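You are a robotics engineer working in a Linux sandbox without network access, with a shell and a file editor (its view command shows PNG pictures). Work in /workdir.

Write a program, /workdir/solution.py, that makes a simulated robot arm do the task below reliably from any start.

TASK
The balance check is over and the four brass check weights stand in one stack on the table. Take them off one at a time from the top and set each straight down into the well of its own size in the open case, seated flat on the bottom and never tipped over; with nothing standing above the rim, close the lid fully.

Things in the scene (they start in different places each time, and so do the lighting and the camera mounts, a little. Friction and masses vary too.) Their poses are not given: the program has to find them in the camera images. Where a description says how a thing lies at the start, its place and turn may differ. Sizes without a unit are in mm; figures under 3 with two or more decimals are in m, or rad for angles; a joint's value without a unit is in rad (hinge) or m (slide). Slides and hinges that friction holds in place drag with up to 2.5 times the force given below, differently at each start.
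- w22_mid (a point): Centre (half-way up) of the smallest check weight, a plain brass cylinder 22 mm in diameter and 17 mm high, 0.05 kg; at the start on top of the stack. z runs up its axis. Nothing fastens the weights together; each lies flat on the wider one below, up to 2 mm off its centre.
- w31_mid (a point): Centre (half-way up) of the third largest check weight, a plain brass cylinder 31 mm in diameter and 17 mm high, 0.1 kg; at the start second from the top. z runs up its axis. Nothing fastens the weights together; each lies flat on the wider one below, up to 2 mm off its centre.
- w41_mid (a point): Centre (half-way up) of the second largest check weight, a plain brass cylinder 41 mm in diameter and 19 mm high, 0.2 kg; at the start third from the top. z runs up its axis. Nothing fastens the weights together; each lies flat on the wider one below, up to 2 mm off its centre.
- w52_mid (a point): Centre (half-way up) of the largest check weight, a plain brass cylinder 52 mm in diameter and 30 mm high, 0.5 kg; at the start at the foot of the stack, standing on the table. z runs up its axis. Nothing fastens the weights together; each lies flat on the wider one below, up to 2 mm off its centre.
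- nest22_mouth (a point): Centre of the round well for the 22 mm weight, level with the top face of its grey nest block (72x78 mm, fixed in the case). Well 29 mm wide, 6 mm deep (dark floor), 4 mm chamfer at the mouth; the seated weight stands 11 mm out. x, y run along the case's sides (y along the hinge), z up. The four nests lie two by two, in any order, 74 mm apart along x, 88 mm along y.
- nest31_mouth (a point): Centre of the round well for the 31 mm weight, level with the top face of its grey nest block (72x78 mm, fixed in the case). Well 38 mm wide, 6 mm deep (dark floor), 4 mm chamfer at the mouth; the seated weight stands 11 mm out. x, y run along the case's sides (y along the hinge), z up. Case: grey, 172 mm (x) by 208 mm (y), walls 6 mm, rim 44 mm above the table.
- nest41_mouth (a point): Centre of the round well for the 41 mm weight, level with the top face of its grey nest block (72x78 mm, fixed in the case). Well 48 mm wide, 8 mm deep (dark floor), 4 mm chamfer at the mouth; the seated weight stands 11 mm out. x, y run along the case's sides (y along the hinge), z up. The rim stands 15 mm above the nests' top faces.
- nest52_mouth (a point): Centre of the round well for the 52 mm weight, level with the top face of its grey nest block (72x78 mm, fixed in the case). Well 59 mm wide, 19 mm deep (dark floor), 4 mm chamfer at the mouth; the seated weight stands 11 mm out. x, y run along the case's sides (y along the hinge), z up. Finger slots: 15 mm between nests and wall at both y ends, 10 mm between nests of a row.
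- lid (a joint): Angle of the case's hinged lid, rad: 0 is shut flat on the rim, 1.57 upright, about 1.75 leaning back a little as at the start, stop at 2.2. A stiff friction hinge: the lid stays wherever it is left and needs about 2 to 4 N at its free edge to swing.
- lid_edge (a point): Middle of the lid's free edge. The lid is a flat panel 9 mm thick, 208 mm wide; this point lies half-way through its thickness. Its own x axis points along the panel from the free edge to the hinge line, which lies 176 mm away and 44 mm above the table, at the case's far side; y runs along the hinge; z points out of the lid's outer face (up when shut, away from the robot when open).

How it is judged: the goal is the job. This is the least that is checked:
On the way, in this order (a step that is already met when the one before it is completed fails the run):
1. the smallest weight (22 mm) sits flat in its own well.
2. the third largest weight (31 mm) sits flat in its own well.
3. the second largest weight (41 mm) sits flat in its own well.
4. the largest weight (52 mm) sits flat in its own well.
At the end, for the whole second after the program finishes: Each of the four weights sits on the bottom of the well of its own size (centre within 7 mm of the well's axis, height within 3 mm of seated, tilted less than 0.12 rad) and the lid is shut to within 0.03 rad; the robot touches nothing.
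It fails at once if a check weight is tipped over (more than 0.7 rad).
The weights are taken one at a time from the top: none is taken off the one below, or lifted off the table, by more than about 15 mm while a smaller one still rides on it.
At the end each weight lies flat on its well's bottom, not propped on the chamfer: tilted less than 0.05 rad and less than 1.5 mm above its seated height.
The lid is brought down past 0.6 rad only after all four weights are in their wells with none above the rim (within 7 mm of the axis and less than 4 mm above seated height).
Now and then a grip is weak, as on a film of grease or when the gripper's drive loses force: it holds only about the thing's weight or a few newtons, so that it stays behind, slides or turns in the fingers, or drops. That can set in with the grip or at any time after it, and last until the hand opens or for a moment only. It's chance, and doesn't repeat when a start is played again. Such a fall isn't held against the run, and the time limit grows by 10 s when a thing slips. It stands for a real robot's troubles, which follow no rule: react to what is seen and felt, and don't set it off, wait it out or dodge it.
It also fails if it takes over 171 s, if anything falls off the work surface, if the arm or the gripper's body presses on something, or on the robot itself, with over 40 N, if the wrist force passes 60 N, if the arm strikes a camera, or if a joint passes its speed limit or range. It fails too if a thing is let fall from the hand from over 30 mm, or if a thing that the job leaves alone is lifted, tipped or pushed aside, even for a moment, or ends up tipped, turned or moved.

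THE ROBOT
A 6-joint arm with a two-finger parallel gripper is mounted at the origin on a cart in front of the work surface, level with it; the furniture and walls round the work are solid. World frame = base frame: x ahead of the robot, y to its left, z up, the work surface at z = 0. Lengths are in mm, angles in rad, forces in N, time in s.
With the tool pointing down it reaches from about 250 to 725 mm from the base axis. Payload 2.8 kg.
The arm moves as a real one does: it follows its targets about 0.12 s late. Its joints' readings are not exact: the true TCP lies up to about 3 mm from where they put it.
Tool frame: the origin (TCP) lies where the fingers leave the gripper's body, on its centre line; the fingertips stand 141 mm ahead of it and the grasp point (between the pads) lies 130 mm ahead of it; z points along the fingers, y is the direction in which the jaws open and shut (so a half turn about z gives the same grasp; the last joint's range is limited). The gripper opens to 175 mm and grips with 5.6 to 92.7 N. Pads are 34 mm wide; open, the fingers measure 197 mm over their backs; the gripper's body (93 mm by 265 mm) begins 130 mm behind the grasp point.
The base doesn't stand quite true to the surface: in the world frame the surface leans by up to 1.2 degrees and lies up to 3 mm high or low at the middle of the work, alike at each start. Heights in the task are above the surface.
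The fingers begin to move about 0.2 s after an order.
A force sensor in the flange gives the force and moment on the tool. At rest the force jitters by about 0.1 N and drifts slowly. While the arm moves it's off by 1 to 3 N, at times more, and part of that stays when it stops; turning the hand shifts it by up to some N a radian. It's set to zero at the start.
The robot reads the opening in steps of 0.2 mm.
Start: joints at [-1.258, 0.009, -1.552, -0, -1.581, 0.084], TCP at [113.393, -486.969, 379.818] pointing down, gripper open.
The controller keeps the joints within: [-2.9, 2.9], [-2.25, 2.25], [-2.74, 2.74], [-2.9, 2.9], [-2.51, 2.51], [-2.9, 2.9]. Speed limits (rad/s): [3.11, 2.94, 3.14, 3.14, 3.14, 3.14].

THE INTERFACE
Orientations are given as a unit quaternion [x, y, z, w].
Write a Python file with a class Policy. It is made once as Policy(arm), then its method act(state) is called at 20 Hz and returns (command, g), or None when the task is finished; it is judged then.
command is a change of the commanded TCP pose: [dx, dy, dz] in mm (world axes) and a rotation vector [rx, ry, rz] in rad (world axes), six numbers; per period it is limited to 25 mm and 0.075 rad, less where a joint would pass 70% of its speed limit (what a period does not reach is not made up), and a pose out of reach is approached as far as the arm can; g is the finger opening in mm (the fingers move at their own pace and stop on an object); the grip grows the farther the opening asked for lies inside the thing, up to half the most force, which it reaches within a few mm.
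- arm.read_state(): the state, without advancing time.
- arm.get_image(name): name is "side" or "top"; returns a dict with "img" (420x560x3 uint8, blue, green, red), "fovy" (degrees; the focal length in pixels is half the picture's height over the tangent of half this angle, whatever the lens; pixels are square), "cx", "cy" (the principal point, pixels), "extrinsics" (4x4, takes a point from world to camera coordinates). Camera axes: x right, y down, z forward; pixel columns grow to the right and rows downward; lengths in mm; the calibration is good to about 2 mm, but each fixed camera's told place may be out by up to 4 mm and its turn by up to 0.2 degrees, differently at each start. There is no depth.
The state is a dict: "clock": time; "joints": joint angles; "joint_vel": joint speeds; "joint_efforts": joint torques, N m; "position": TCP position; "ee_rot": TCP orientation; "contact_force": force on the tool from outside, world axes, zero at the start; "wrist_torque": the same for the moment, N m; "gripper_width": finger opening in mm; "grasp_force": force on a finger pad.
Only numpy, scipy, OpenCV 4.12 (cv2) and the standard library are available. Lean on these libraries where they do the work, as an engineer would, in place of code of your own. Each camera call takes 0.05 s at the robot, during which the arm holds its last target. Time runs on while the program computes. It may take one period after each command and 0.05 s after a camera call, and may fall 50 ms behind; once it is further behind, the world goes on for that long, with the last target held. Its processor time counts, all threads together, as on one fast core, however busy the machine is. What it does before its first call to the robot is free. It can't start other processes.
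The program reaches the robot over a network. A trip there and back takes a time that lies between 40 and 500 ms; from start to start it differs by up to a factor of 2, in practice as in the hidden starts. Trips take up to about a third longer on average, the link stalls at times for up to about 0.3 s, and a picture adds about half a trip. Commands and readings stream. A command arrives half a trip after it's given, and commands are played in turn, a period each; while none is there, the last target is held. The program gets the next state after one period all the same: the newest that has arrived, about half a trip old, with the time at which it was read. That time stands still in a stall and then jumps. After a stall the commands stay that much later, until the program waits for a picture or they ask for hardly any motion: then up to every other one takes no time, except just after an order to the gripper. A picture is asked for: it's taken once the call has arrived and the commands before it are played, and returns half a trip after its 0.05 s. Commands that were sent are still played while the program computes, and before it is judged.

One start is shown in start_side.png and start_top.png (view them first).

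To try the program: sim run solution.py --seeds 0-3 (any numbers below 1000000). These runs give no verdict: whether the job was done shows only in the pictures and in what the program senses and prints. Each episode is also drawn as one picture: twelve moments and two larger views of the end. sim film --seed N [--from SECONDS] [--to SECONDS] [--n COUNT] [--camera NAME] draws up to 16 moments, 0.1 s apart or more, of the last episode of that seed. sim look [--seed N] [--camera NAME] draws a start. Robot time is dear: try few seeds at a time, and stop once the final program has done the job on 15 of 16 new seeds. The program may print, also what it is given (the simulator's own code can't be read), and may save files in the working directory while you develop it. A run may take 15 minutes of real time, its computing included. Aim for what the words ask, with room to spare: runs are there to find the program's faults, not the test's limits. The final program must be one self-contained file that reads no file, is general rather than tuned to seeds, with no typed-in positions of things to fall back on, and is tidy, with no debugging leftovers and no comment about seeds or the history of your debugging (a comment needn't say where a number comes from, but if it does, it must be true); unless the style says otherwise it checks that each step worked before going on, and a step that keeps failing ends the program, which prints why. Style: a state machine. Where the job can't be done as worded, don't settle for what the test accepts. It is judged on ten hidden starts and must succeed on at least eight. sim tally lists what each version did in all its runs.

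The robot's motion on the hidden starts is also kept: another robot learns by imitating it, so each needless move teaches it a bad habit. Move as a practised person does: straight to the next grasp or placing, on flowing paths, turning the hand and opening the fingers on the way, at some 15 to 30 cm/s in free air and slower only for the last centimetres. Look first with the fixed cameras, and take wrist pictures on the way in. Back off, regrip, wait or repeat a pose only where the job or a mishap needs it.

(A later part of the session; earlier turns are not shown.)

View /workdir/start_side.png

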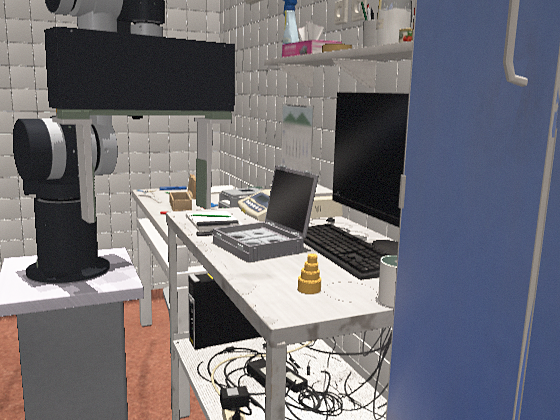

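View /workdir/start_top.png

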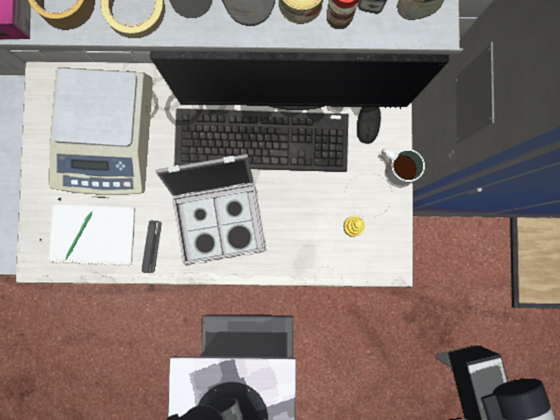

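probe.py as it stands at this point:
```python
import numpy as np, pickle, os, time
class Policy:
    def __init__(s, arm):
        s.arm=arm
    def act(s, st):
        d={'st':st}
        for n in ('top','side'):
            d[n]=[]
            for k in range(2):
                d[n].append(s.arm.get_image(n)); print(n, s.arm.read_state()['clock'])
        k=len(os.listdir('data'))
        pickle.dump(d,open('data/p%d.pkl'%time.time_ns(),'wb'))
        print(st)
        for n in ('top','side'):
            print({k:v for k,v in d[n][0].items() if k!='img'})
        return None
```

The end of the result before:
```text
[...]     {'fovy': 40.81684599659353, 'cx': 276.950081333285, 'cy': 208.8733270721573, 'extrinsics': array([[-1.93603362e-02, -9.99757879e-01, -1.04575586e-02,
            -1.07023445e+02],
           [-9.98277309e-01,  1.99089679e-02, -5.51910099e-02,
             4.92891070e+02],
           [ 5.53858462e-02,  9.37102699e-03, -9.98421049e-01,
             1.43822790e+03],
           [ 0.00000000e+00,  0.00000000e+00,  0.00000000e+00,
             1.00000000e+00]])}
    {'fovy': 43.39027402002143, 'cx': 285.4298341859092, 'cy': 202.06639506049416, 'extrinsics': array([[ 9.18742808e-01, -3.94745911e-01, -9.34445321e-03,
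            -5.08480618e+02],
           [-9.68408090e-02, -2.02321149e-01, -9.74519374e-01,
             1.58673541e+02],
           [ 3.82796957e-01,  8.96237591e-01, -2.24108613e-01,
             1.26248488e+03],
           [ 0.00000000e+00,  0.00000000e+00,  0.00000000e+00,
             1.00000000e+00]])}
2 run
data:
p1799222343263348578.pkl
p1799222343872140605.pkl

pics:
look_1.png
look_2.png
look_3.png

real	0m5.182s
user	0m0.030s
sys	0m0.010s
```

```bash
cd /workdir; rm data/*; sed -i 's/print(st)/pass/; s/print({k.*/pass/; s/; print(n.*//' probe.py; for s in 0 1 2 3 4 5 6 7 8 9 10 11; do sim run probe.py --seeds $s >/dev/null; mv data/p1*.pkl data/s$s.pkl; done; ls data pics
cat > v.py <<'E'
import pickle,cv2,numpy as np
ims=[pickle.load(open(f'data/s{s}.pkl','rb'))['top'][0]['img'][80:320,100:460] for s in range(12)]
cv2.imwrite('pics/tops.png',cv2.resize(np.vstack([np.hstack(ims[i*3:i*3+3]) for i in range(4)]),None,fx=1.5,fy=1.5,interpolation=cv2.INTER_CUBIC))
ims=[pickle.load(open(f'data/s{s}.pkl','rb'))['side'][0]['img'][150:330,170:420] for s in range(12)]
cv2.imwrite('pics/sides.png',cv2.resize(np.vstack([np.hstack(ims[i*3:i*3+3]) for i in range(4)]),None,fx=2,fy=2,interpolation=cv2.INTER_CUBIC))
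E
python3 v.py
```

View /workdir/pics/tops.png

View /workdir/pics/sides.png

```text
data:
s0.pkl
s1.pkl
s10.pkl
s11.pkl
s2.pkl
s3.pkl
s4.pkl
s5.pkl
s6.pkl
s7.pkl
s8.pkl
s9.pkl

pics:
look_1.png
look_2.png
look_3.png
```

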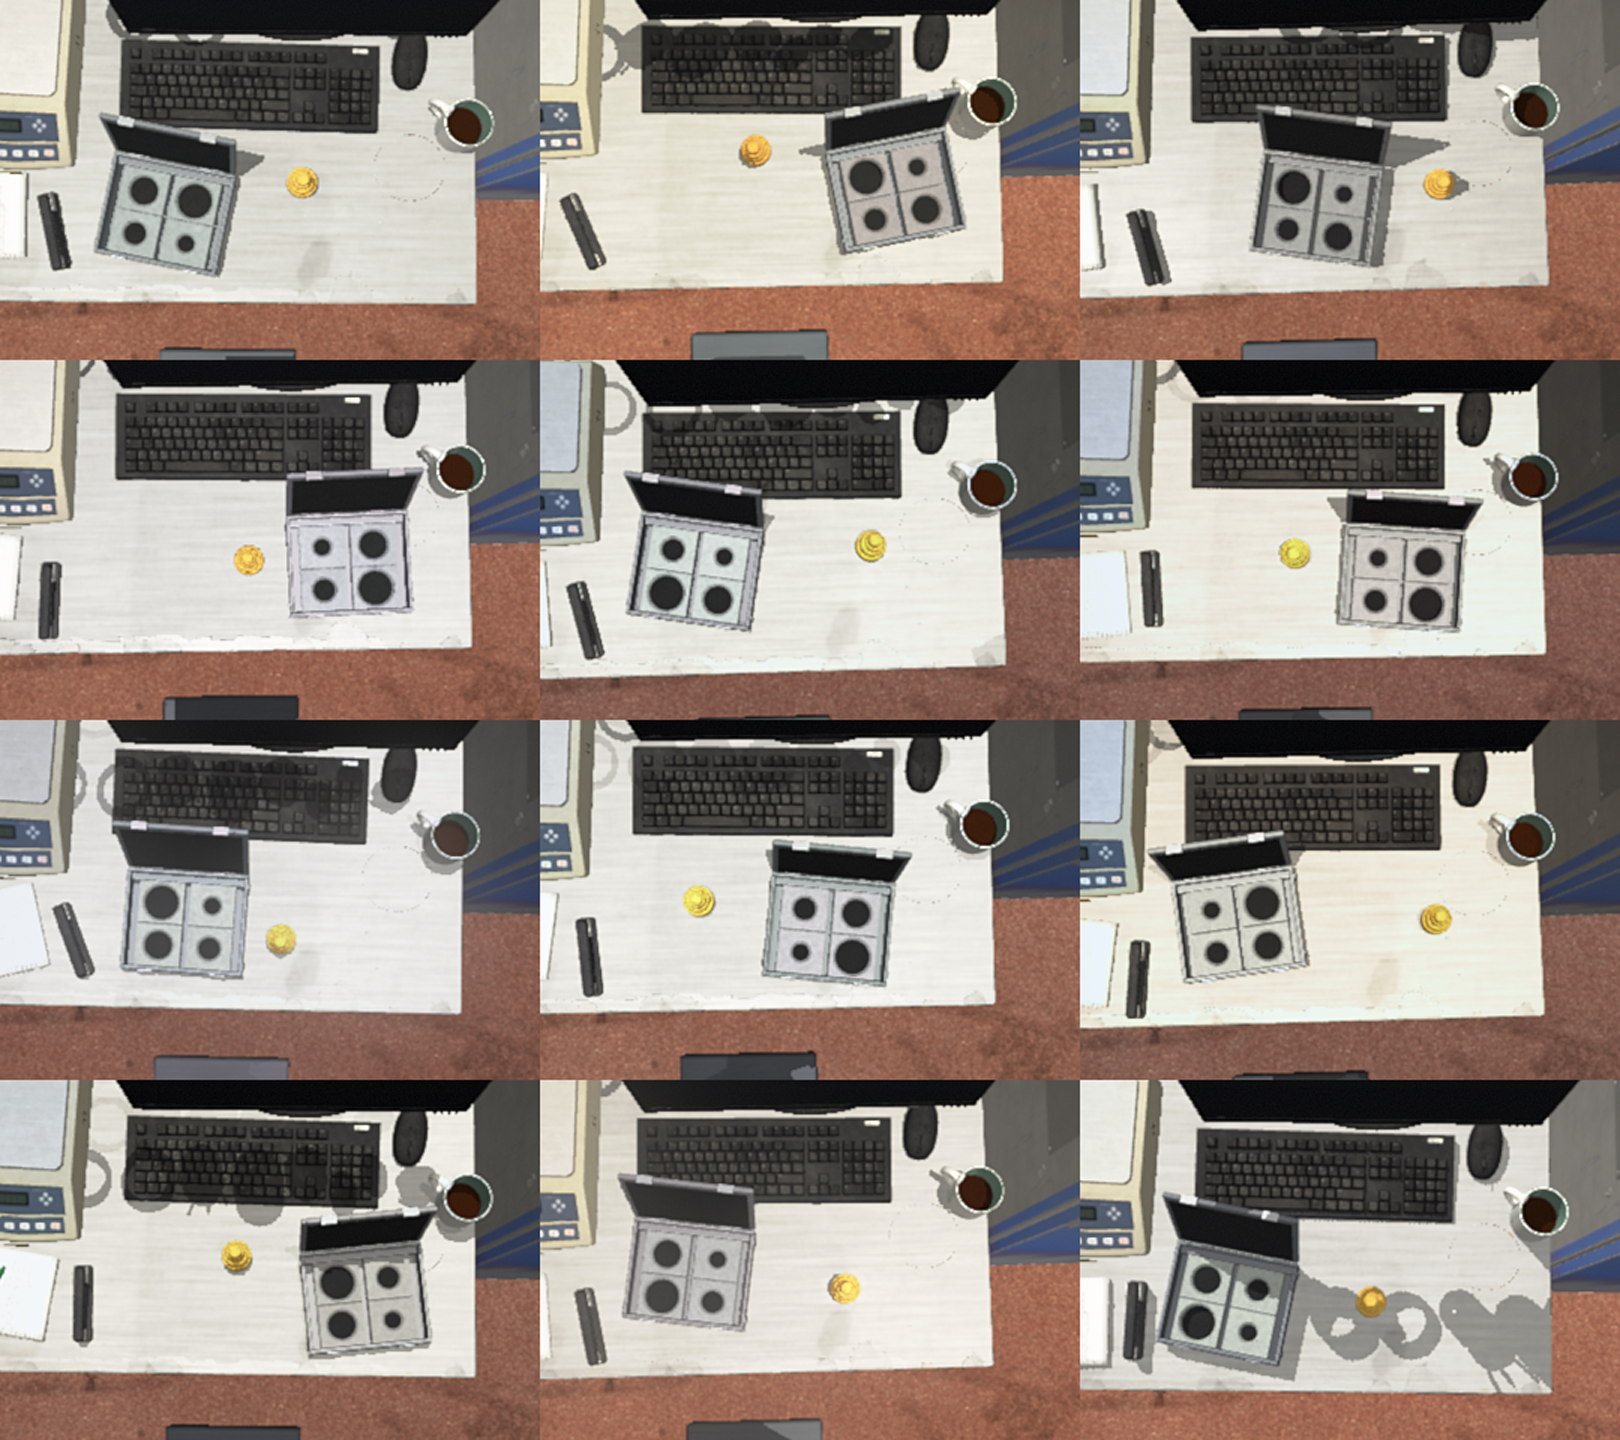

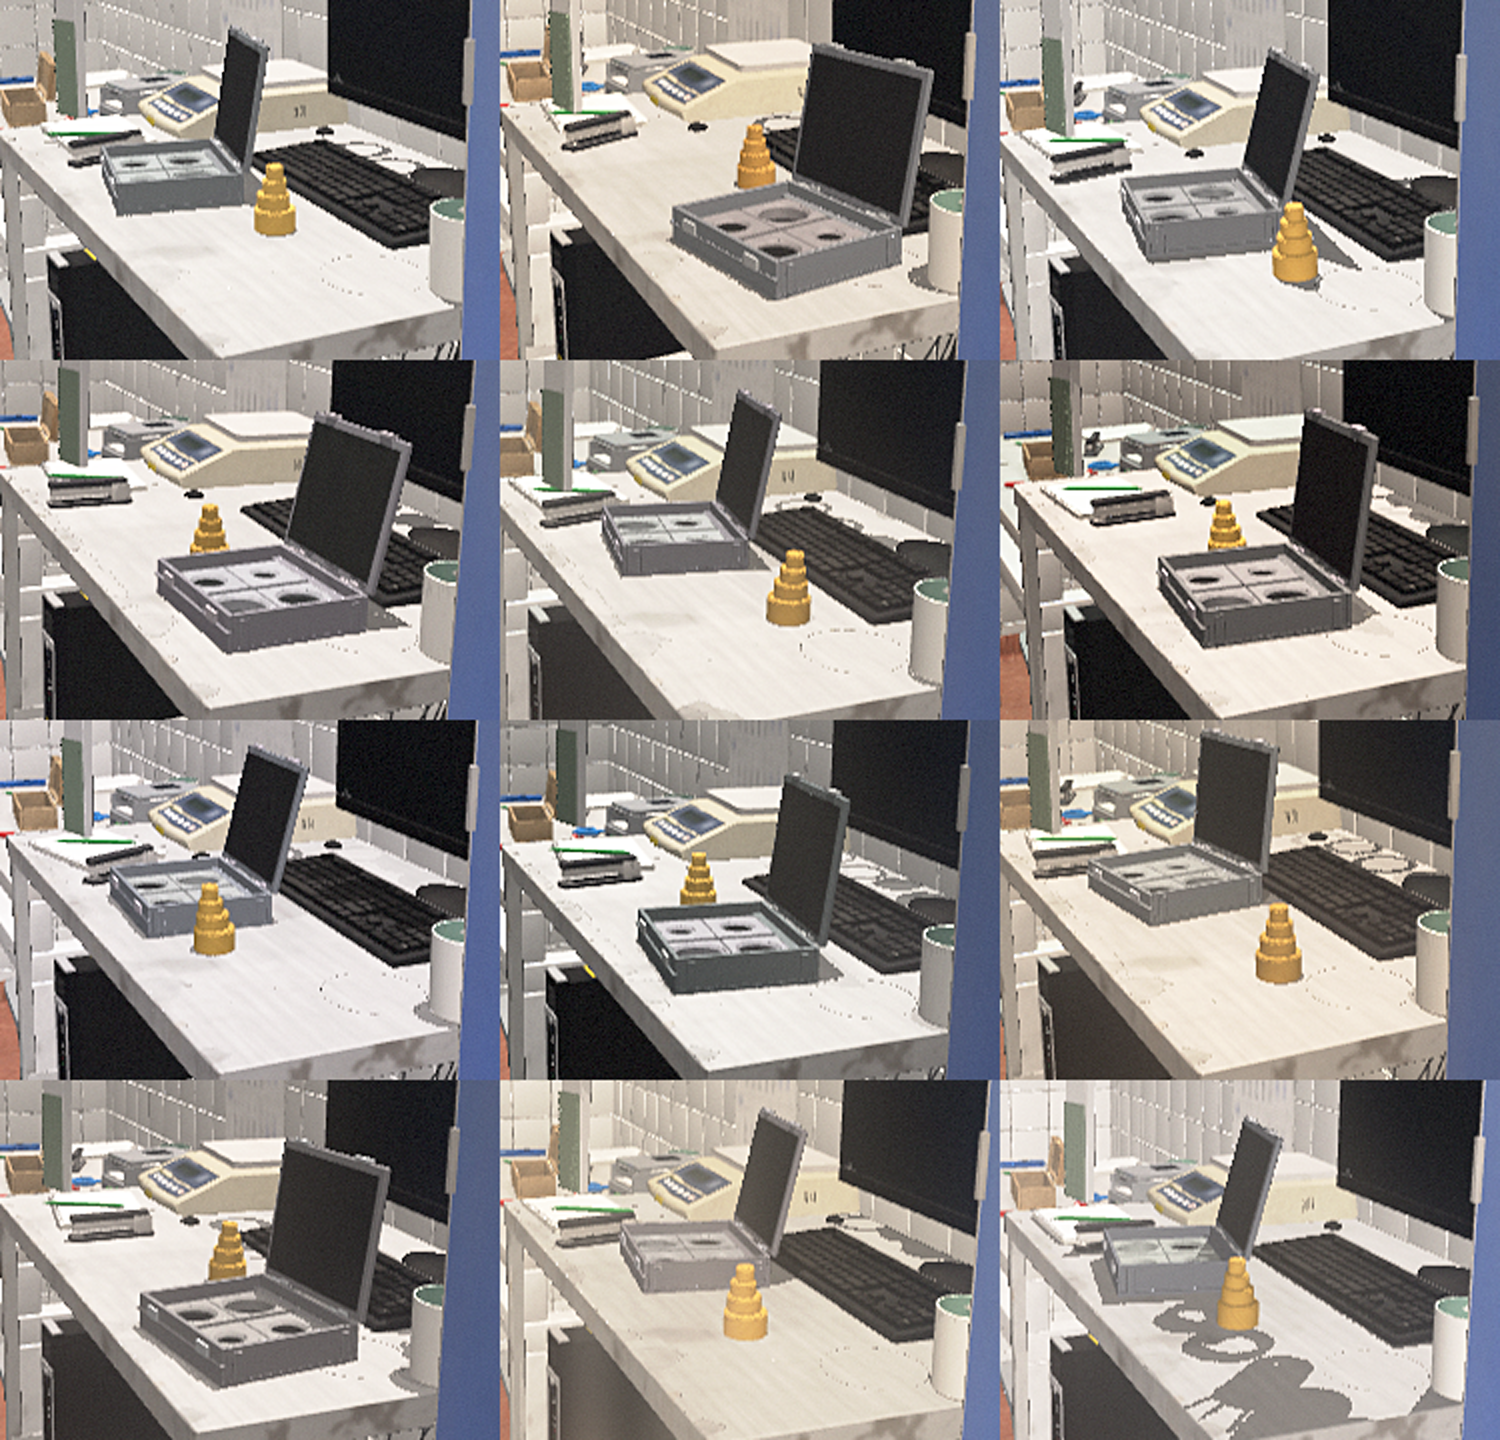

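```bash
cd /workdir; cat > lib.py <<'E'
import pickle,cv2,numpy as np
def load(s): return pickle.load(open(f'data/s{s}.pkl','rb'))
class Cam:
    def __init__(s,d):
        s.img=d['img']; s.f=210/np.tan(np.radians(d['fovy'])/2); s.c=np.array([d['cx'],d['cy']]); E=np.array(d['extrinsics']); s.R=E[:3,:3]; s.t=E[:3,3]; s.o=-s.R.T@s.t
    def proj(s,P):
        q=np.asarray(P,float)@s.R.T+s.t; return q[...,:2]/q[...,2:]*s.f+s.c
    def ray(s,uv):
        uv=np.asarray(uv,float); n=(uv-s.c)/s.f; return np.concatenate([n,np.ones(n.shape[:-1]+(1,))],-1)@s.R
    def atz(s,uv,z):
        r=s.ray(uv); return s.o+r*((z-s.o[2])/r[...,2:])
def tri(a,ua,b,ub):
    ra,rb=a.ray(ua),b.ray(ub); t=np.linalg.lstsq(np.c_[ra,-rb],b.o-a.o,rcond=None)[0]
    return a.o+ra*t[0], b.o+rb*t[1]
E
python3 -c "
from lib import *
d=load(0)
for n in ('top','side'):
    cv2.imwrite(f'pics/{n}0.png',cv2.resize(d[n][0]['img'],None,fx=3,fy=3,interpolation=cv2.INTER_CUBIC))
    print(np.std(d[n][0]['img'].astype(float)-d[n][1]['img'])/1.41)
for s in range(12):
    d=load(s); print(Cam(d['top'][0]).o.round(),Cam(d['side'][0]).o.round(), d['st']['position'].round(2))
"
```

View /workdir/pics/top0.png

View /workdir/pics/side0.png

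```text
0.6494861312559536
2.3388701008220143
[ 408. -119. 1465.] [  -18. -1305.   410.] [ 113.37 -486.8   379.23]
[ 410. -130. 1462.] [-1.00e+00 -1.30e+03  4.33e+02] [ 113.37 -486.8   379.2 ]
[ 395. -137. 1488.] [    4. -1306.   427.] [ 113.39 -486.79  379.21]
[ 410. -138. 1484.] [  -19. -1310.   424.] [ 113.38 -486.8   379.2 ]
[ 412. -132. 1460.] [  -12. -1298.   433.] [ 113.39 -486.8   379.21]
[ 386. -132. 1489.] [   11. -1310.   418.] [ 113.37 -486.8   379.22]
[ 394. -151. 1488.] [  -15. -1312.   432.] [ 113.36 -486.79  379.22]
[ 412. -120. 1458.] [  -16. -1325.   402.] [ 113.36 -486.8   379.2 ]
[ 385. -124. 1479.] [   11. -1296.   426.] [ 113.38 -486.79  379.19]
[ 382. -138. 1485.] [ 1.000e+00 -1.325e+03  4.170e+02] [ 113.4  -486.79  379.24]
[ 398. -134. 1492.] [   -3. -1286.   409.] [ 113.38 -486.8   379.19]
[ 388. -133. 1459.] [  -14. -1307.   412.] [ 113.37 -486.79  379.19]
```

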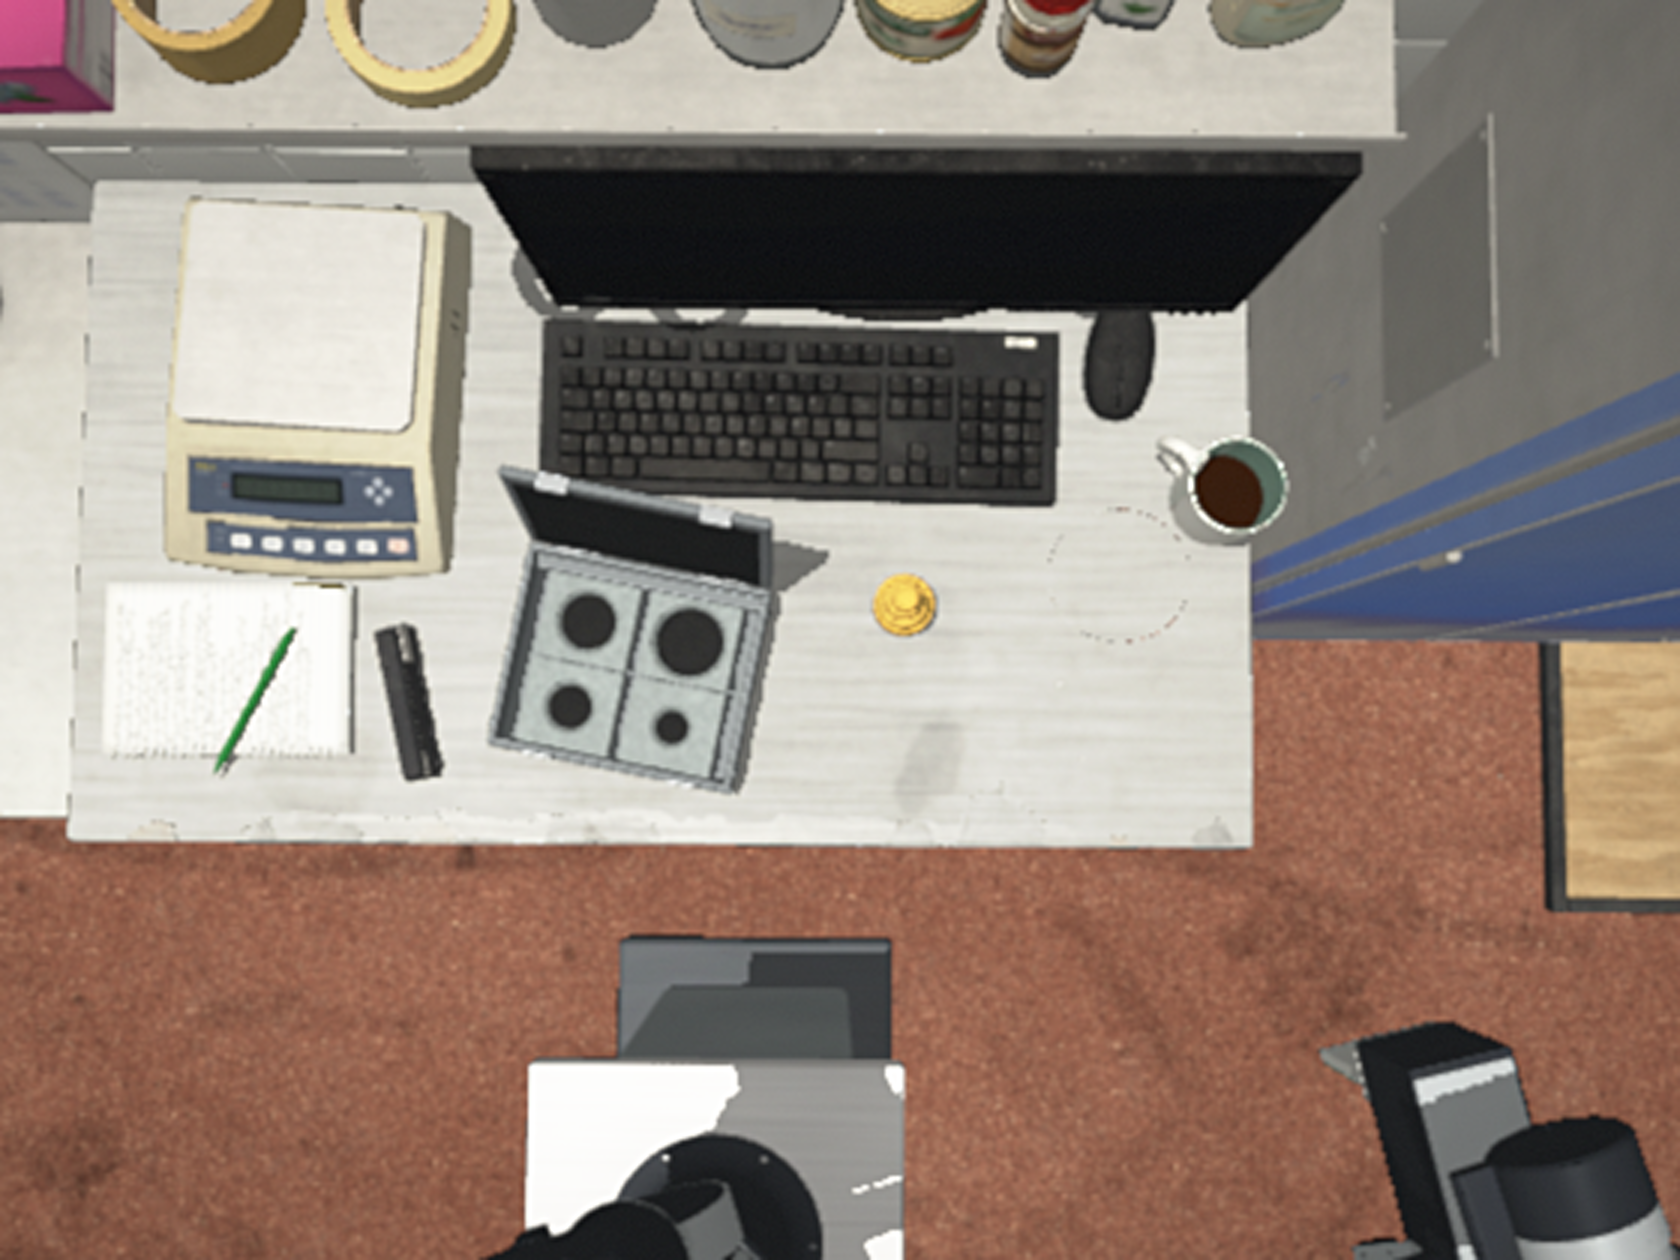

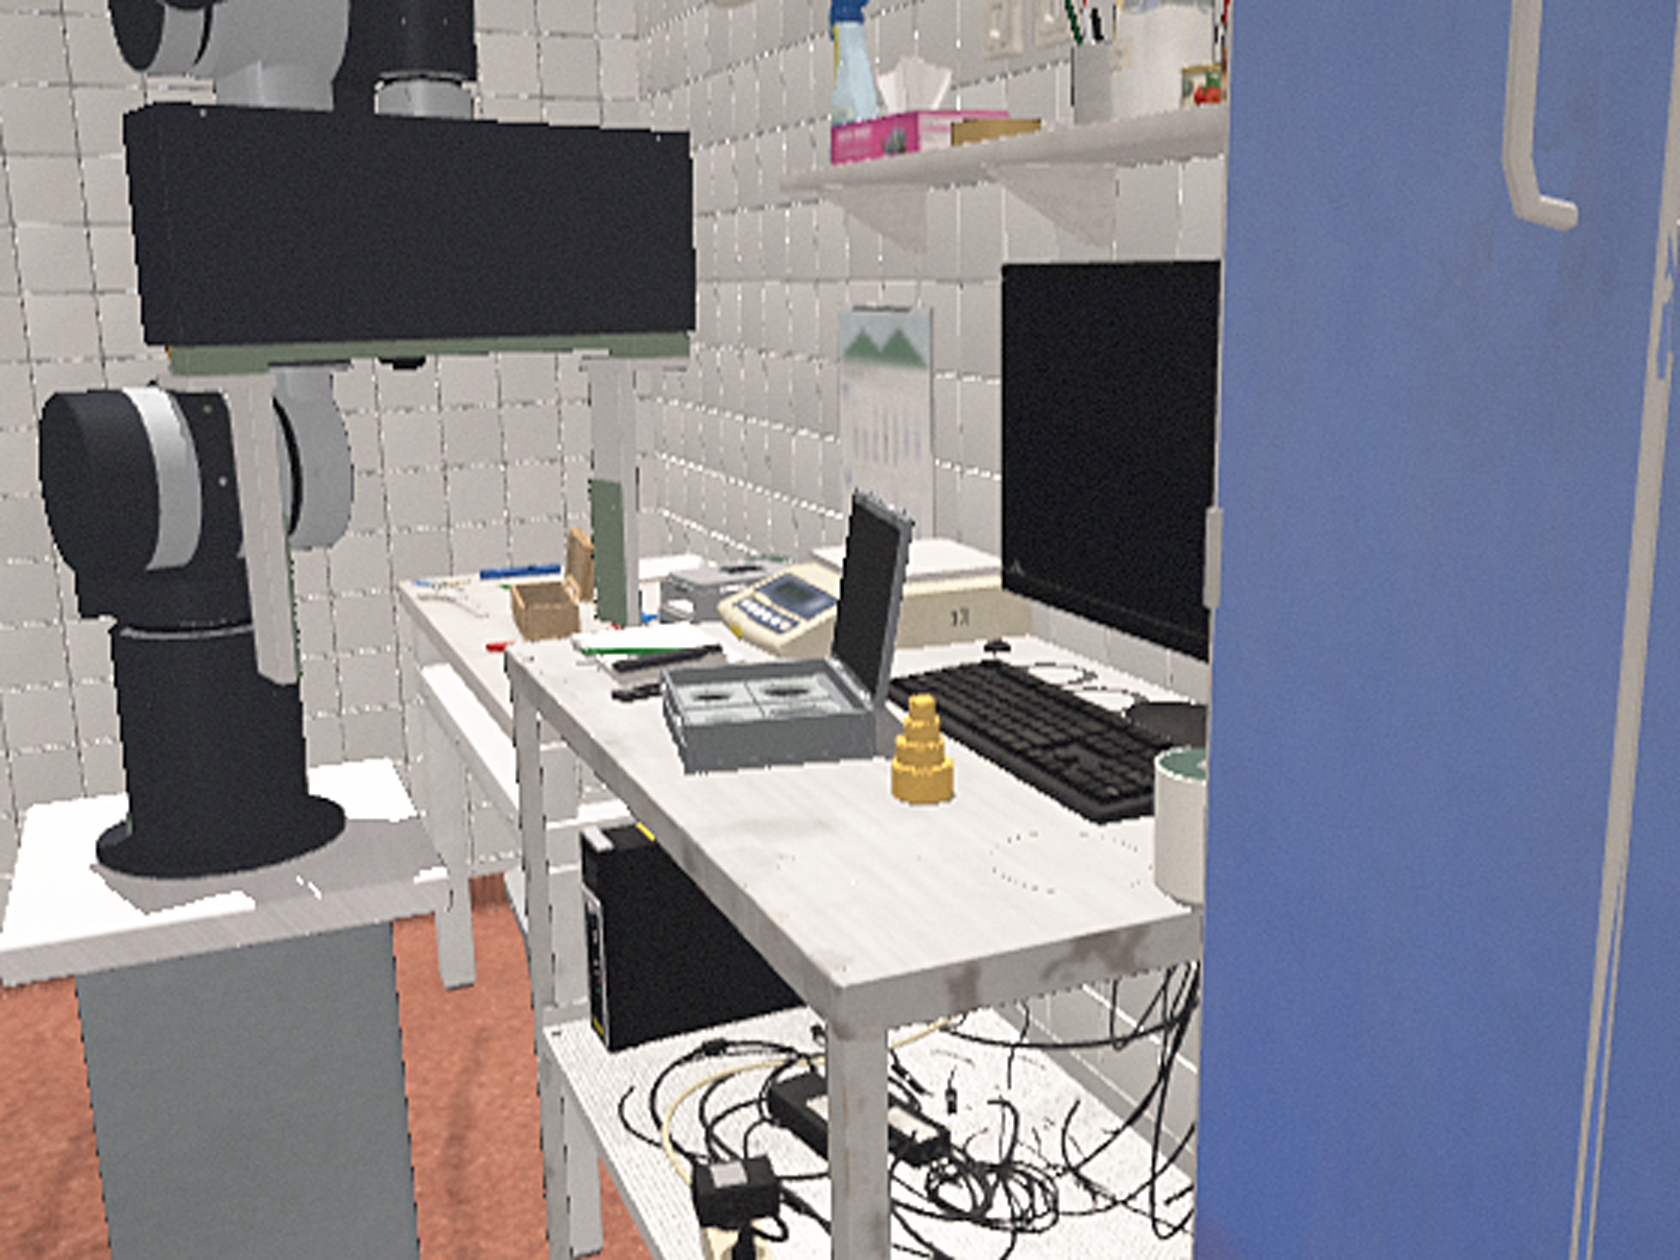

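```bash
cd /workdir; python3 -c "
from lib import *
np.set_printoptions(suppress=True,precision=1)
d=load(0);T=Cam(d['top'][0]);S=Cam(d['side'][0])
u=lambda *p:(np.array(p)+.5)/3-.5
for n,a,b in [('mon top',(473,168),(1003,265)),('mon bot',(553,303),(1003,586)),('tbl nr',(1252,848),(845,988)),('tbl far',(67,838),(506,650)),('lidL',(501,468),(857,490)),('lidR',(773,522),(913,517)),('stack',(907,594),(922,698)),('mug',(1235,485),(1195,762)),('rimFR',(738,793),(683,730)),('rimFL',(489,740),(661,672))]:
    print(n,*tri(T,u(*a),S,u(*b)))
for z in (450,500,550,600): print(T.atz(u(900,133),z), S.proj(T.atz(u(900,133),z))*3)
print(T.atz(u(1252,640),0),T.atz(u(1252,570),0))
from scipy.spatial.transform import Rotation as R
p=d['st']['position'];Rm=R.from_quat(d['st']['ee_rot']).as_matrix()
for q in [(46.5,132.5,0),(-46.5,132.5,0),(46.5,-132.5,0),(-46.5,-132.5,0),(46.5,132.5,-100),(-46.5,-132.5,-100),(46.5,-132.5,-100),(17,98.5,141),(17,87.5,141),(17,-98.5,141),(17,-87.5,141),(-17,-87.5,141)]:
    P=p+Rm@q; print(q,S.proj(P)*3+1,T.proj(P)*3+1)
"
```

```text
mon top [777.4 122.3 439.1] [775.4 123.4 438.7]
mon bot [782.8 131.8 109.5] [779.7 133.3 108.9]
tbl nr [ 337.2 -458.5  -10.1] [ 338.6 -459.1  -10. ]
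tbl far [341.4 564.    3.5] [339.8 564.4   3.7]
lidL [626.9 148.1 219.7] [621.8 150.3 219.3]
lidR [586.8 -55.1 218.7] [585.3 -54.4 218.5]
stack [ 547.  -158.6   82.6] [ 542.1 -156.3   82. ]
mug [ 636.8 -426.6   88.2] [ 625.8 -419.9   84.8]
rimFR [383.3 -18.3  41.6] [377.5 -16.5  41.8]
rimFL [426.7 191.1  44.7] [421.5 192.7  45. ]
[ 795.2 -143.5  450. ] [1174.2  241.8]
[ 776.2 -142.3  500. ] [1155.6  181.4]
[ 757.1 -141.1  550. ] [1136.5  119.6]
[ 738.  -139.9  600. ] [1117.    56.2]
[ 516.1 -459.     0. ] [ 577.  -459.9    0. ]
(46.5, 132.5, 0) [184.6 384.4] [1576.4 1440.3]
(-46.5, 132.5, 0) [132.2 378.2] [1429.3 1474.3]
(46.5, -132.5, 0) [711.7 359.6] [1467.3 1014. ]
(-46.5, -132.5, 0) [625.8 356.5] [1323.2 1047.2]
(46.5, 132.5, -100) [160.1 142.2] [1652.6 1511.7]
(-46.5, -132.5, -100) [617.2 176.1] [1371.5 1076.4]
(46.5, -132.5, -100) [704.3 163.1] [1530.5 1039.8]
(17, 98.5, 141) [273.7 679.4] [1437.4 1320.5]
(17, 87.5, 141) [297.1 675.7] [1433.5 1304.7]
(17, -98.5, 141) [639.8 622.1] [1367.5 1041.5]
(17, -87.5, 141) [622.  624.9] [1371.4 1056.9]
(-17, -87.5, 141) [592.5 615.8] [1324.7 1067.7]
```

```bash
cd /workdir; python3 -c "
from lib import *
cs={0:(211,221),1:(337,210),8:(208,218),11:(198,228),9:(343,228),6:(222,216)}
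ims=[]
for s,(u,v) in cs.items():
    ims.append(cv2.resize(load(s)['top'][0]['img'][v-48:v+48,u-52:u+52],None,fx=5,fy=5,interpolation=cv2.INTER_NEAREST))
cv2.imwrite('pics/z.png',np.vstack([np.hstack(ims[:3]),np.hstack(ims[3:])]))
"
```

View /workdir/pics/z.png

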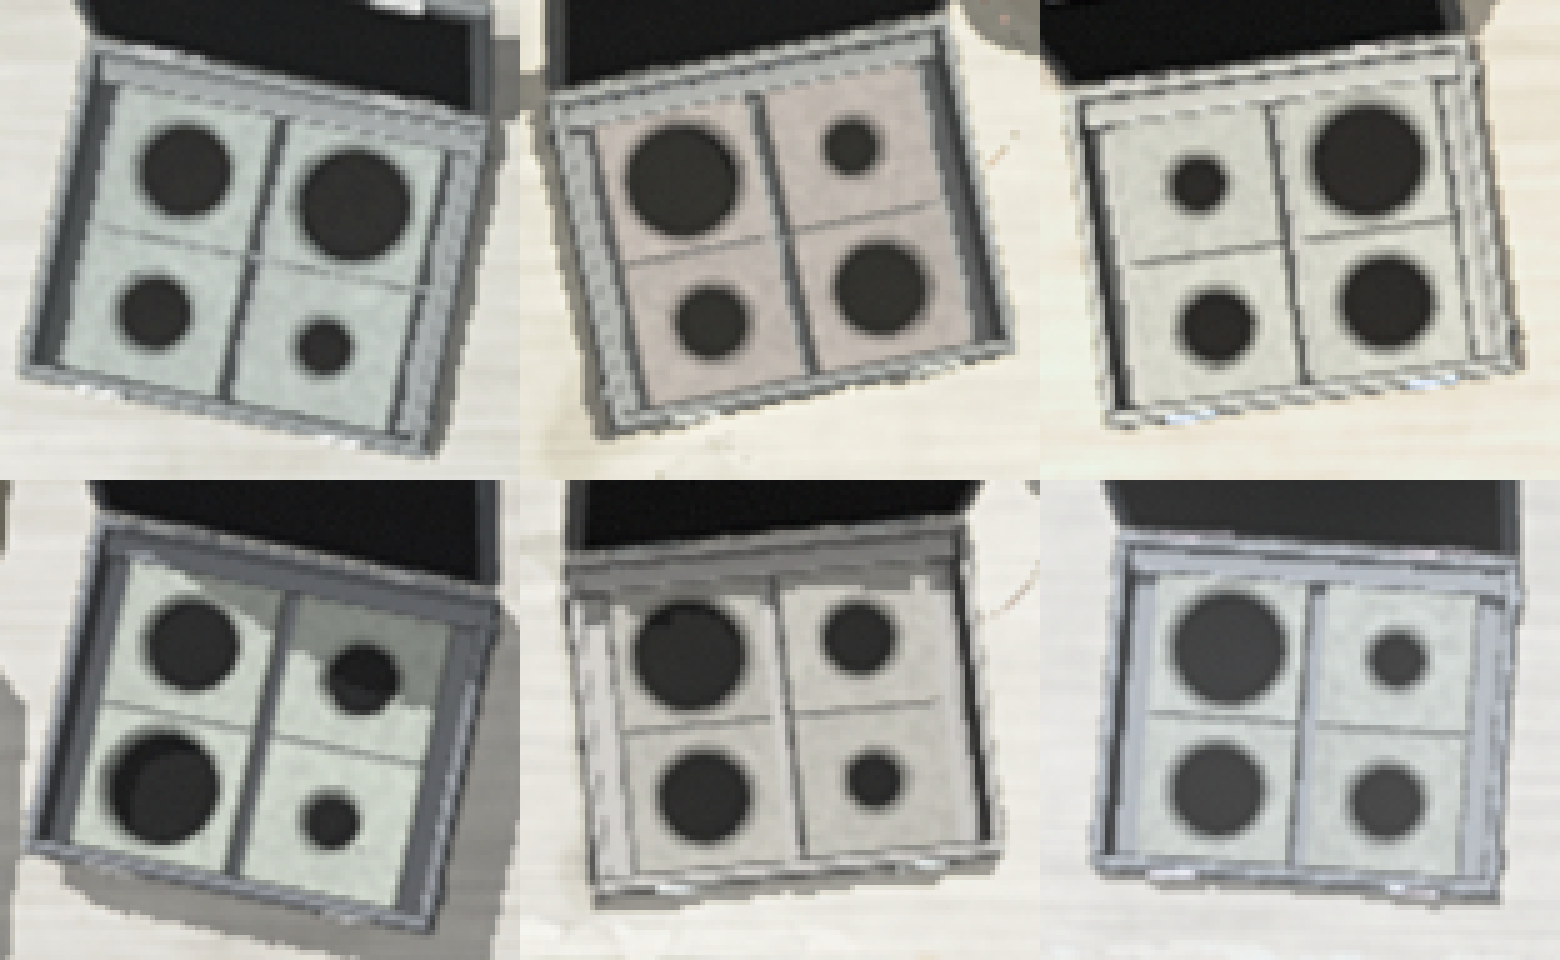

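```bash
cd /workdir; cat > per.py <<'E'
import itertools
import cv2, numpy as np
from scipy.ndimage import map_coordinates
from scipy.optimize import least_squares
DIAM=np.array([22.,31,41,52]); HEIGHT=np.array([17.,17,19,30]); WELL_R=DIAM/2+3.5; DEPTH=HEIGHT-11
NEST_Z=29.
SLOTS=np.array([[37,44],[37,-44],[-37,44],[-37,-44.]])
def rot2(a): return np.array([[np.cos(a),-np.sin(a)],[np.sin(a),np.cos(a)]])
def sample(im,uv): return map_coordinates(im,[uv[...,1],uv[...,0]],order=1,mode='nearest')
def lift(xy,z):
    xy=np.asarray(xy,float); return np.concatenate([xy,np.broadcast_to(z,xy.shape[:-1])[...,None]],-1)
def find_case(cam):
    grey=cv2.cvtColor(cam.img,cv2.COLOR_BGR2GRAY).astype(np.float32)
    xs,ys=np.arange(300,720,3.),np.arange(-480,480,3.)
    G=np.stack(np.meshgrid(xs,ys,indexing='ij'),-1)
    flat=np.log(sample(grey,cam.proj(lift(G,NEST_Z-4)))+20)
    k=np.hypot(*np.mgrid[-13:14,-13:14])*3
    resp=[]
    for r in WELL_R:
        a=((k>r+2.5)&(k<r+7)).astype(np.float32); b=((k<r-1.5)&(k>r-7)).astype(np.float32); c=(k<r-1.5).astype(np.float32)
        resp.append(cv2.filter2D(flat,-1,a/a.sum()-.5*b/b.sum()-.5*c/c.sum()))
    best=(-9,)
    for yaw in np.arange(-.6,.61,.04):
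        off=np.rint(SLOTS@rot2(yaw).T/3).astype(int)
        sh=[[r[20+i:r.shape[0]-20+i,20+j:r.shape[1]-20+j] for i,j in off] for r in resp]
        for p in itertools.permutations(range(4)):
            s=sh[0][p[0]]+sh[1][p[1]]+sh[2][p[2]]+sh[3][p[3]]
            m=s.argmax()
            if s.flat[m]>best[0]: best=(s.flat[m],yaw,p,G[20:-20,20:-20].reshape(-1,2)[m])
    sc,yaw,p,c=best
    loc=SLOTS[list(p)]; W=c+loc@rot2(yaw).T
    ang=np.linspace(0,2*np.pi,48,endpoint=False); D=np.c_[np.cos(ang),np.sin(ang)]
    rr=[]
    for i in range(4):
        for it in range(3):
            t=np.arange(-7,7.1,.25)
            pr=sample(grey,cam.proj(lift(W[i]+D[:,None]*(WELL_R[i]+t)[None,:,None],NEST_Z-4)))
            lo,hi=pr[:,:8].mean(1),pr[:,-6:].mean(1)
            j=(pr>(lo+.3*(hi-lo))[:,None]).argmax(1)
            f=least_squares(lambda q:D@q[:2]+q[2]-t[j],[0,0,0],loss='soft_l1',f_scale=.5)
            W[i]+=f.x[:2]
        rr.append((f.x[2],np.std(f.fun)))
    c=W.mean(0); d=W-c
    yaw=np.arctan2((loc[:,0]*d[:,1]-loc[:,1]*d[:,0]).sum(),(loc*d).sum())
    return sc,c,yaw,loc,W,np.array(rr)
def brass(img):
    f=img.astype(np.float32); b,g,r=f[...,0],f[...,1],f[...,2]
    return (np.minimum(r,g*1.25)-b)/(np.maximum(r,g)+10)
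E
python3 -c "
from lib import *; from per import *; import time
np.set_printoptions(suppress=True,precision=2,linewidth=200)
o=[]
for s in range(12):
    d=load(s);T=Cam(d['top'][0]);t=time.time()
    sc,c,yaw,loc,W,rr=find_case(T)
    print(s,round(time.time()-t,2),round(sc,2),c,round(yaw,3),(W-c-loc@rot2(yaw).T).ravel(),rr[:,0],rr[:,1])
    if s in(0,3,5,11,6,10): o.append(np.hstack([brass(T.img),brass(d['side'][0]['img'])]))
cv2.imwrite('pics/z.png',np.clip(np.vstack([np.hstack(o[i:i+2]) for i in (0,2,4)])*320,0,255))
"
```

View /workdir/pics/z.png

```text
0 0.06 3.95 [483.53  76.31] -0.197 [-0.2  -0.36 -0.06  0.36  0.24  0.31  0.03 -0.3 ] [-1.03 -0.96 -0.92 -1.14] [0.15 0.2  0.24 0.2 ]
1 0.05 3.67 [ 488.04 -269.33] 0.179 [-0.21  0.13  0.12 -0.19  0.12  0.2  -0.03 -0.13] [-1.04 -1.06 -1.02 -1.19] [0.23 0.22 0.23 0.27]
2 0.05 3.97 [477.34 -55.34] -0.166 [ 0.03 -0.11  0.08  0.02 -0.07 -0.04 -0.04  0.12] [-1.03 -0.94 -0.95 -1.1 ] [0.15 0.29 0.3  0.23]
3 0.05 4.26 [ 477.46 -249.09] 0.033 [-0.05 -0.07  0.05 -0.16  0.04  0.06 -0.04  0.17] [-0.9  -0.88 -0.9  -1.19] [0.18 0.21 0.23 0.27]
4 0.05 4.56 [500.92  69.53] -0.17 [ 0.01 -0.09  0.04  0.13 -0.09 -0.15  0.04  0.11] [-1.01 -0.93 -0.88 -1.12] [0.21 0.27 0.2  0.27]
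5 0.05 4.45 [ 465.39 -207.56] -0.088 [ 0.07 -0.03 -0.03 -0.25 -0.11  0.12  0.06  0.16] [-0.99 -0.96 -0.85 -1.05] [0.18 0.23 0.23 0.23]
6 0.05 3.18 [480.02  22.18] -0.048 [ 0.14 -0.09 -0.25 -0.29 -0.13  0.2   0.24  0.17] [-0.55 -0.55 -0.48 -0.68] [0.26 0.19 0.27 0.25]
7 0.05 4.36 [ 465.83 -172.04] -0.109 [-0.07 -0.11  0.03 -0.02  0.01 -0.01  0.03  0.14] [-1.03 -0.93 -0.9  -1.15] [0.21 0.23 0.22 0.26]
8 0.05 4.28 [499.38  64.  ] 0.113 [ 0.23  0.35 -0.18  0.1  -0.11 -0.26  0.06 -0.19] [-0.79 -0.89 -0.76 -0.94] [0.16 0.23 0.14 0.29]
9 0.06 3.9 [ 469.31 -262.76] 0.109 [ 0.17  0.21 -0.12  0.02  0.15 -0.09 -0.2  -0.15] [-0.97 -1.   -0.93 -1.18] [0.18 0.23 0.19 0.36]
10 0.06 3.02 [505.16  70.57] -0.141 [-0.01 -0.07 -0.19 -0.05  0.29  0.24 -0.09 -0.12] [-0.84 -0.73 -0.75 -1.08] [0.19 0.21 0.22 0.32]
11 0.05 4.29 [473.51  94.41] -0.188 [ 0.02 -0.06 -0.3  -0.44  0.36  0.65 -0.08 -0.15] [-1.05 -1.36 -0.89 -1.41] [0.23 0.39 0.45 0.25]
[ WARN:0@1.100] global loadsave.cpp:1063 imwrite_ Unsupported depth image for selected encoder is fallbacked to CV_8U.
```

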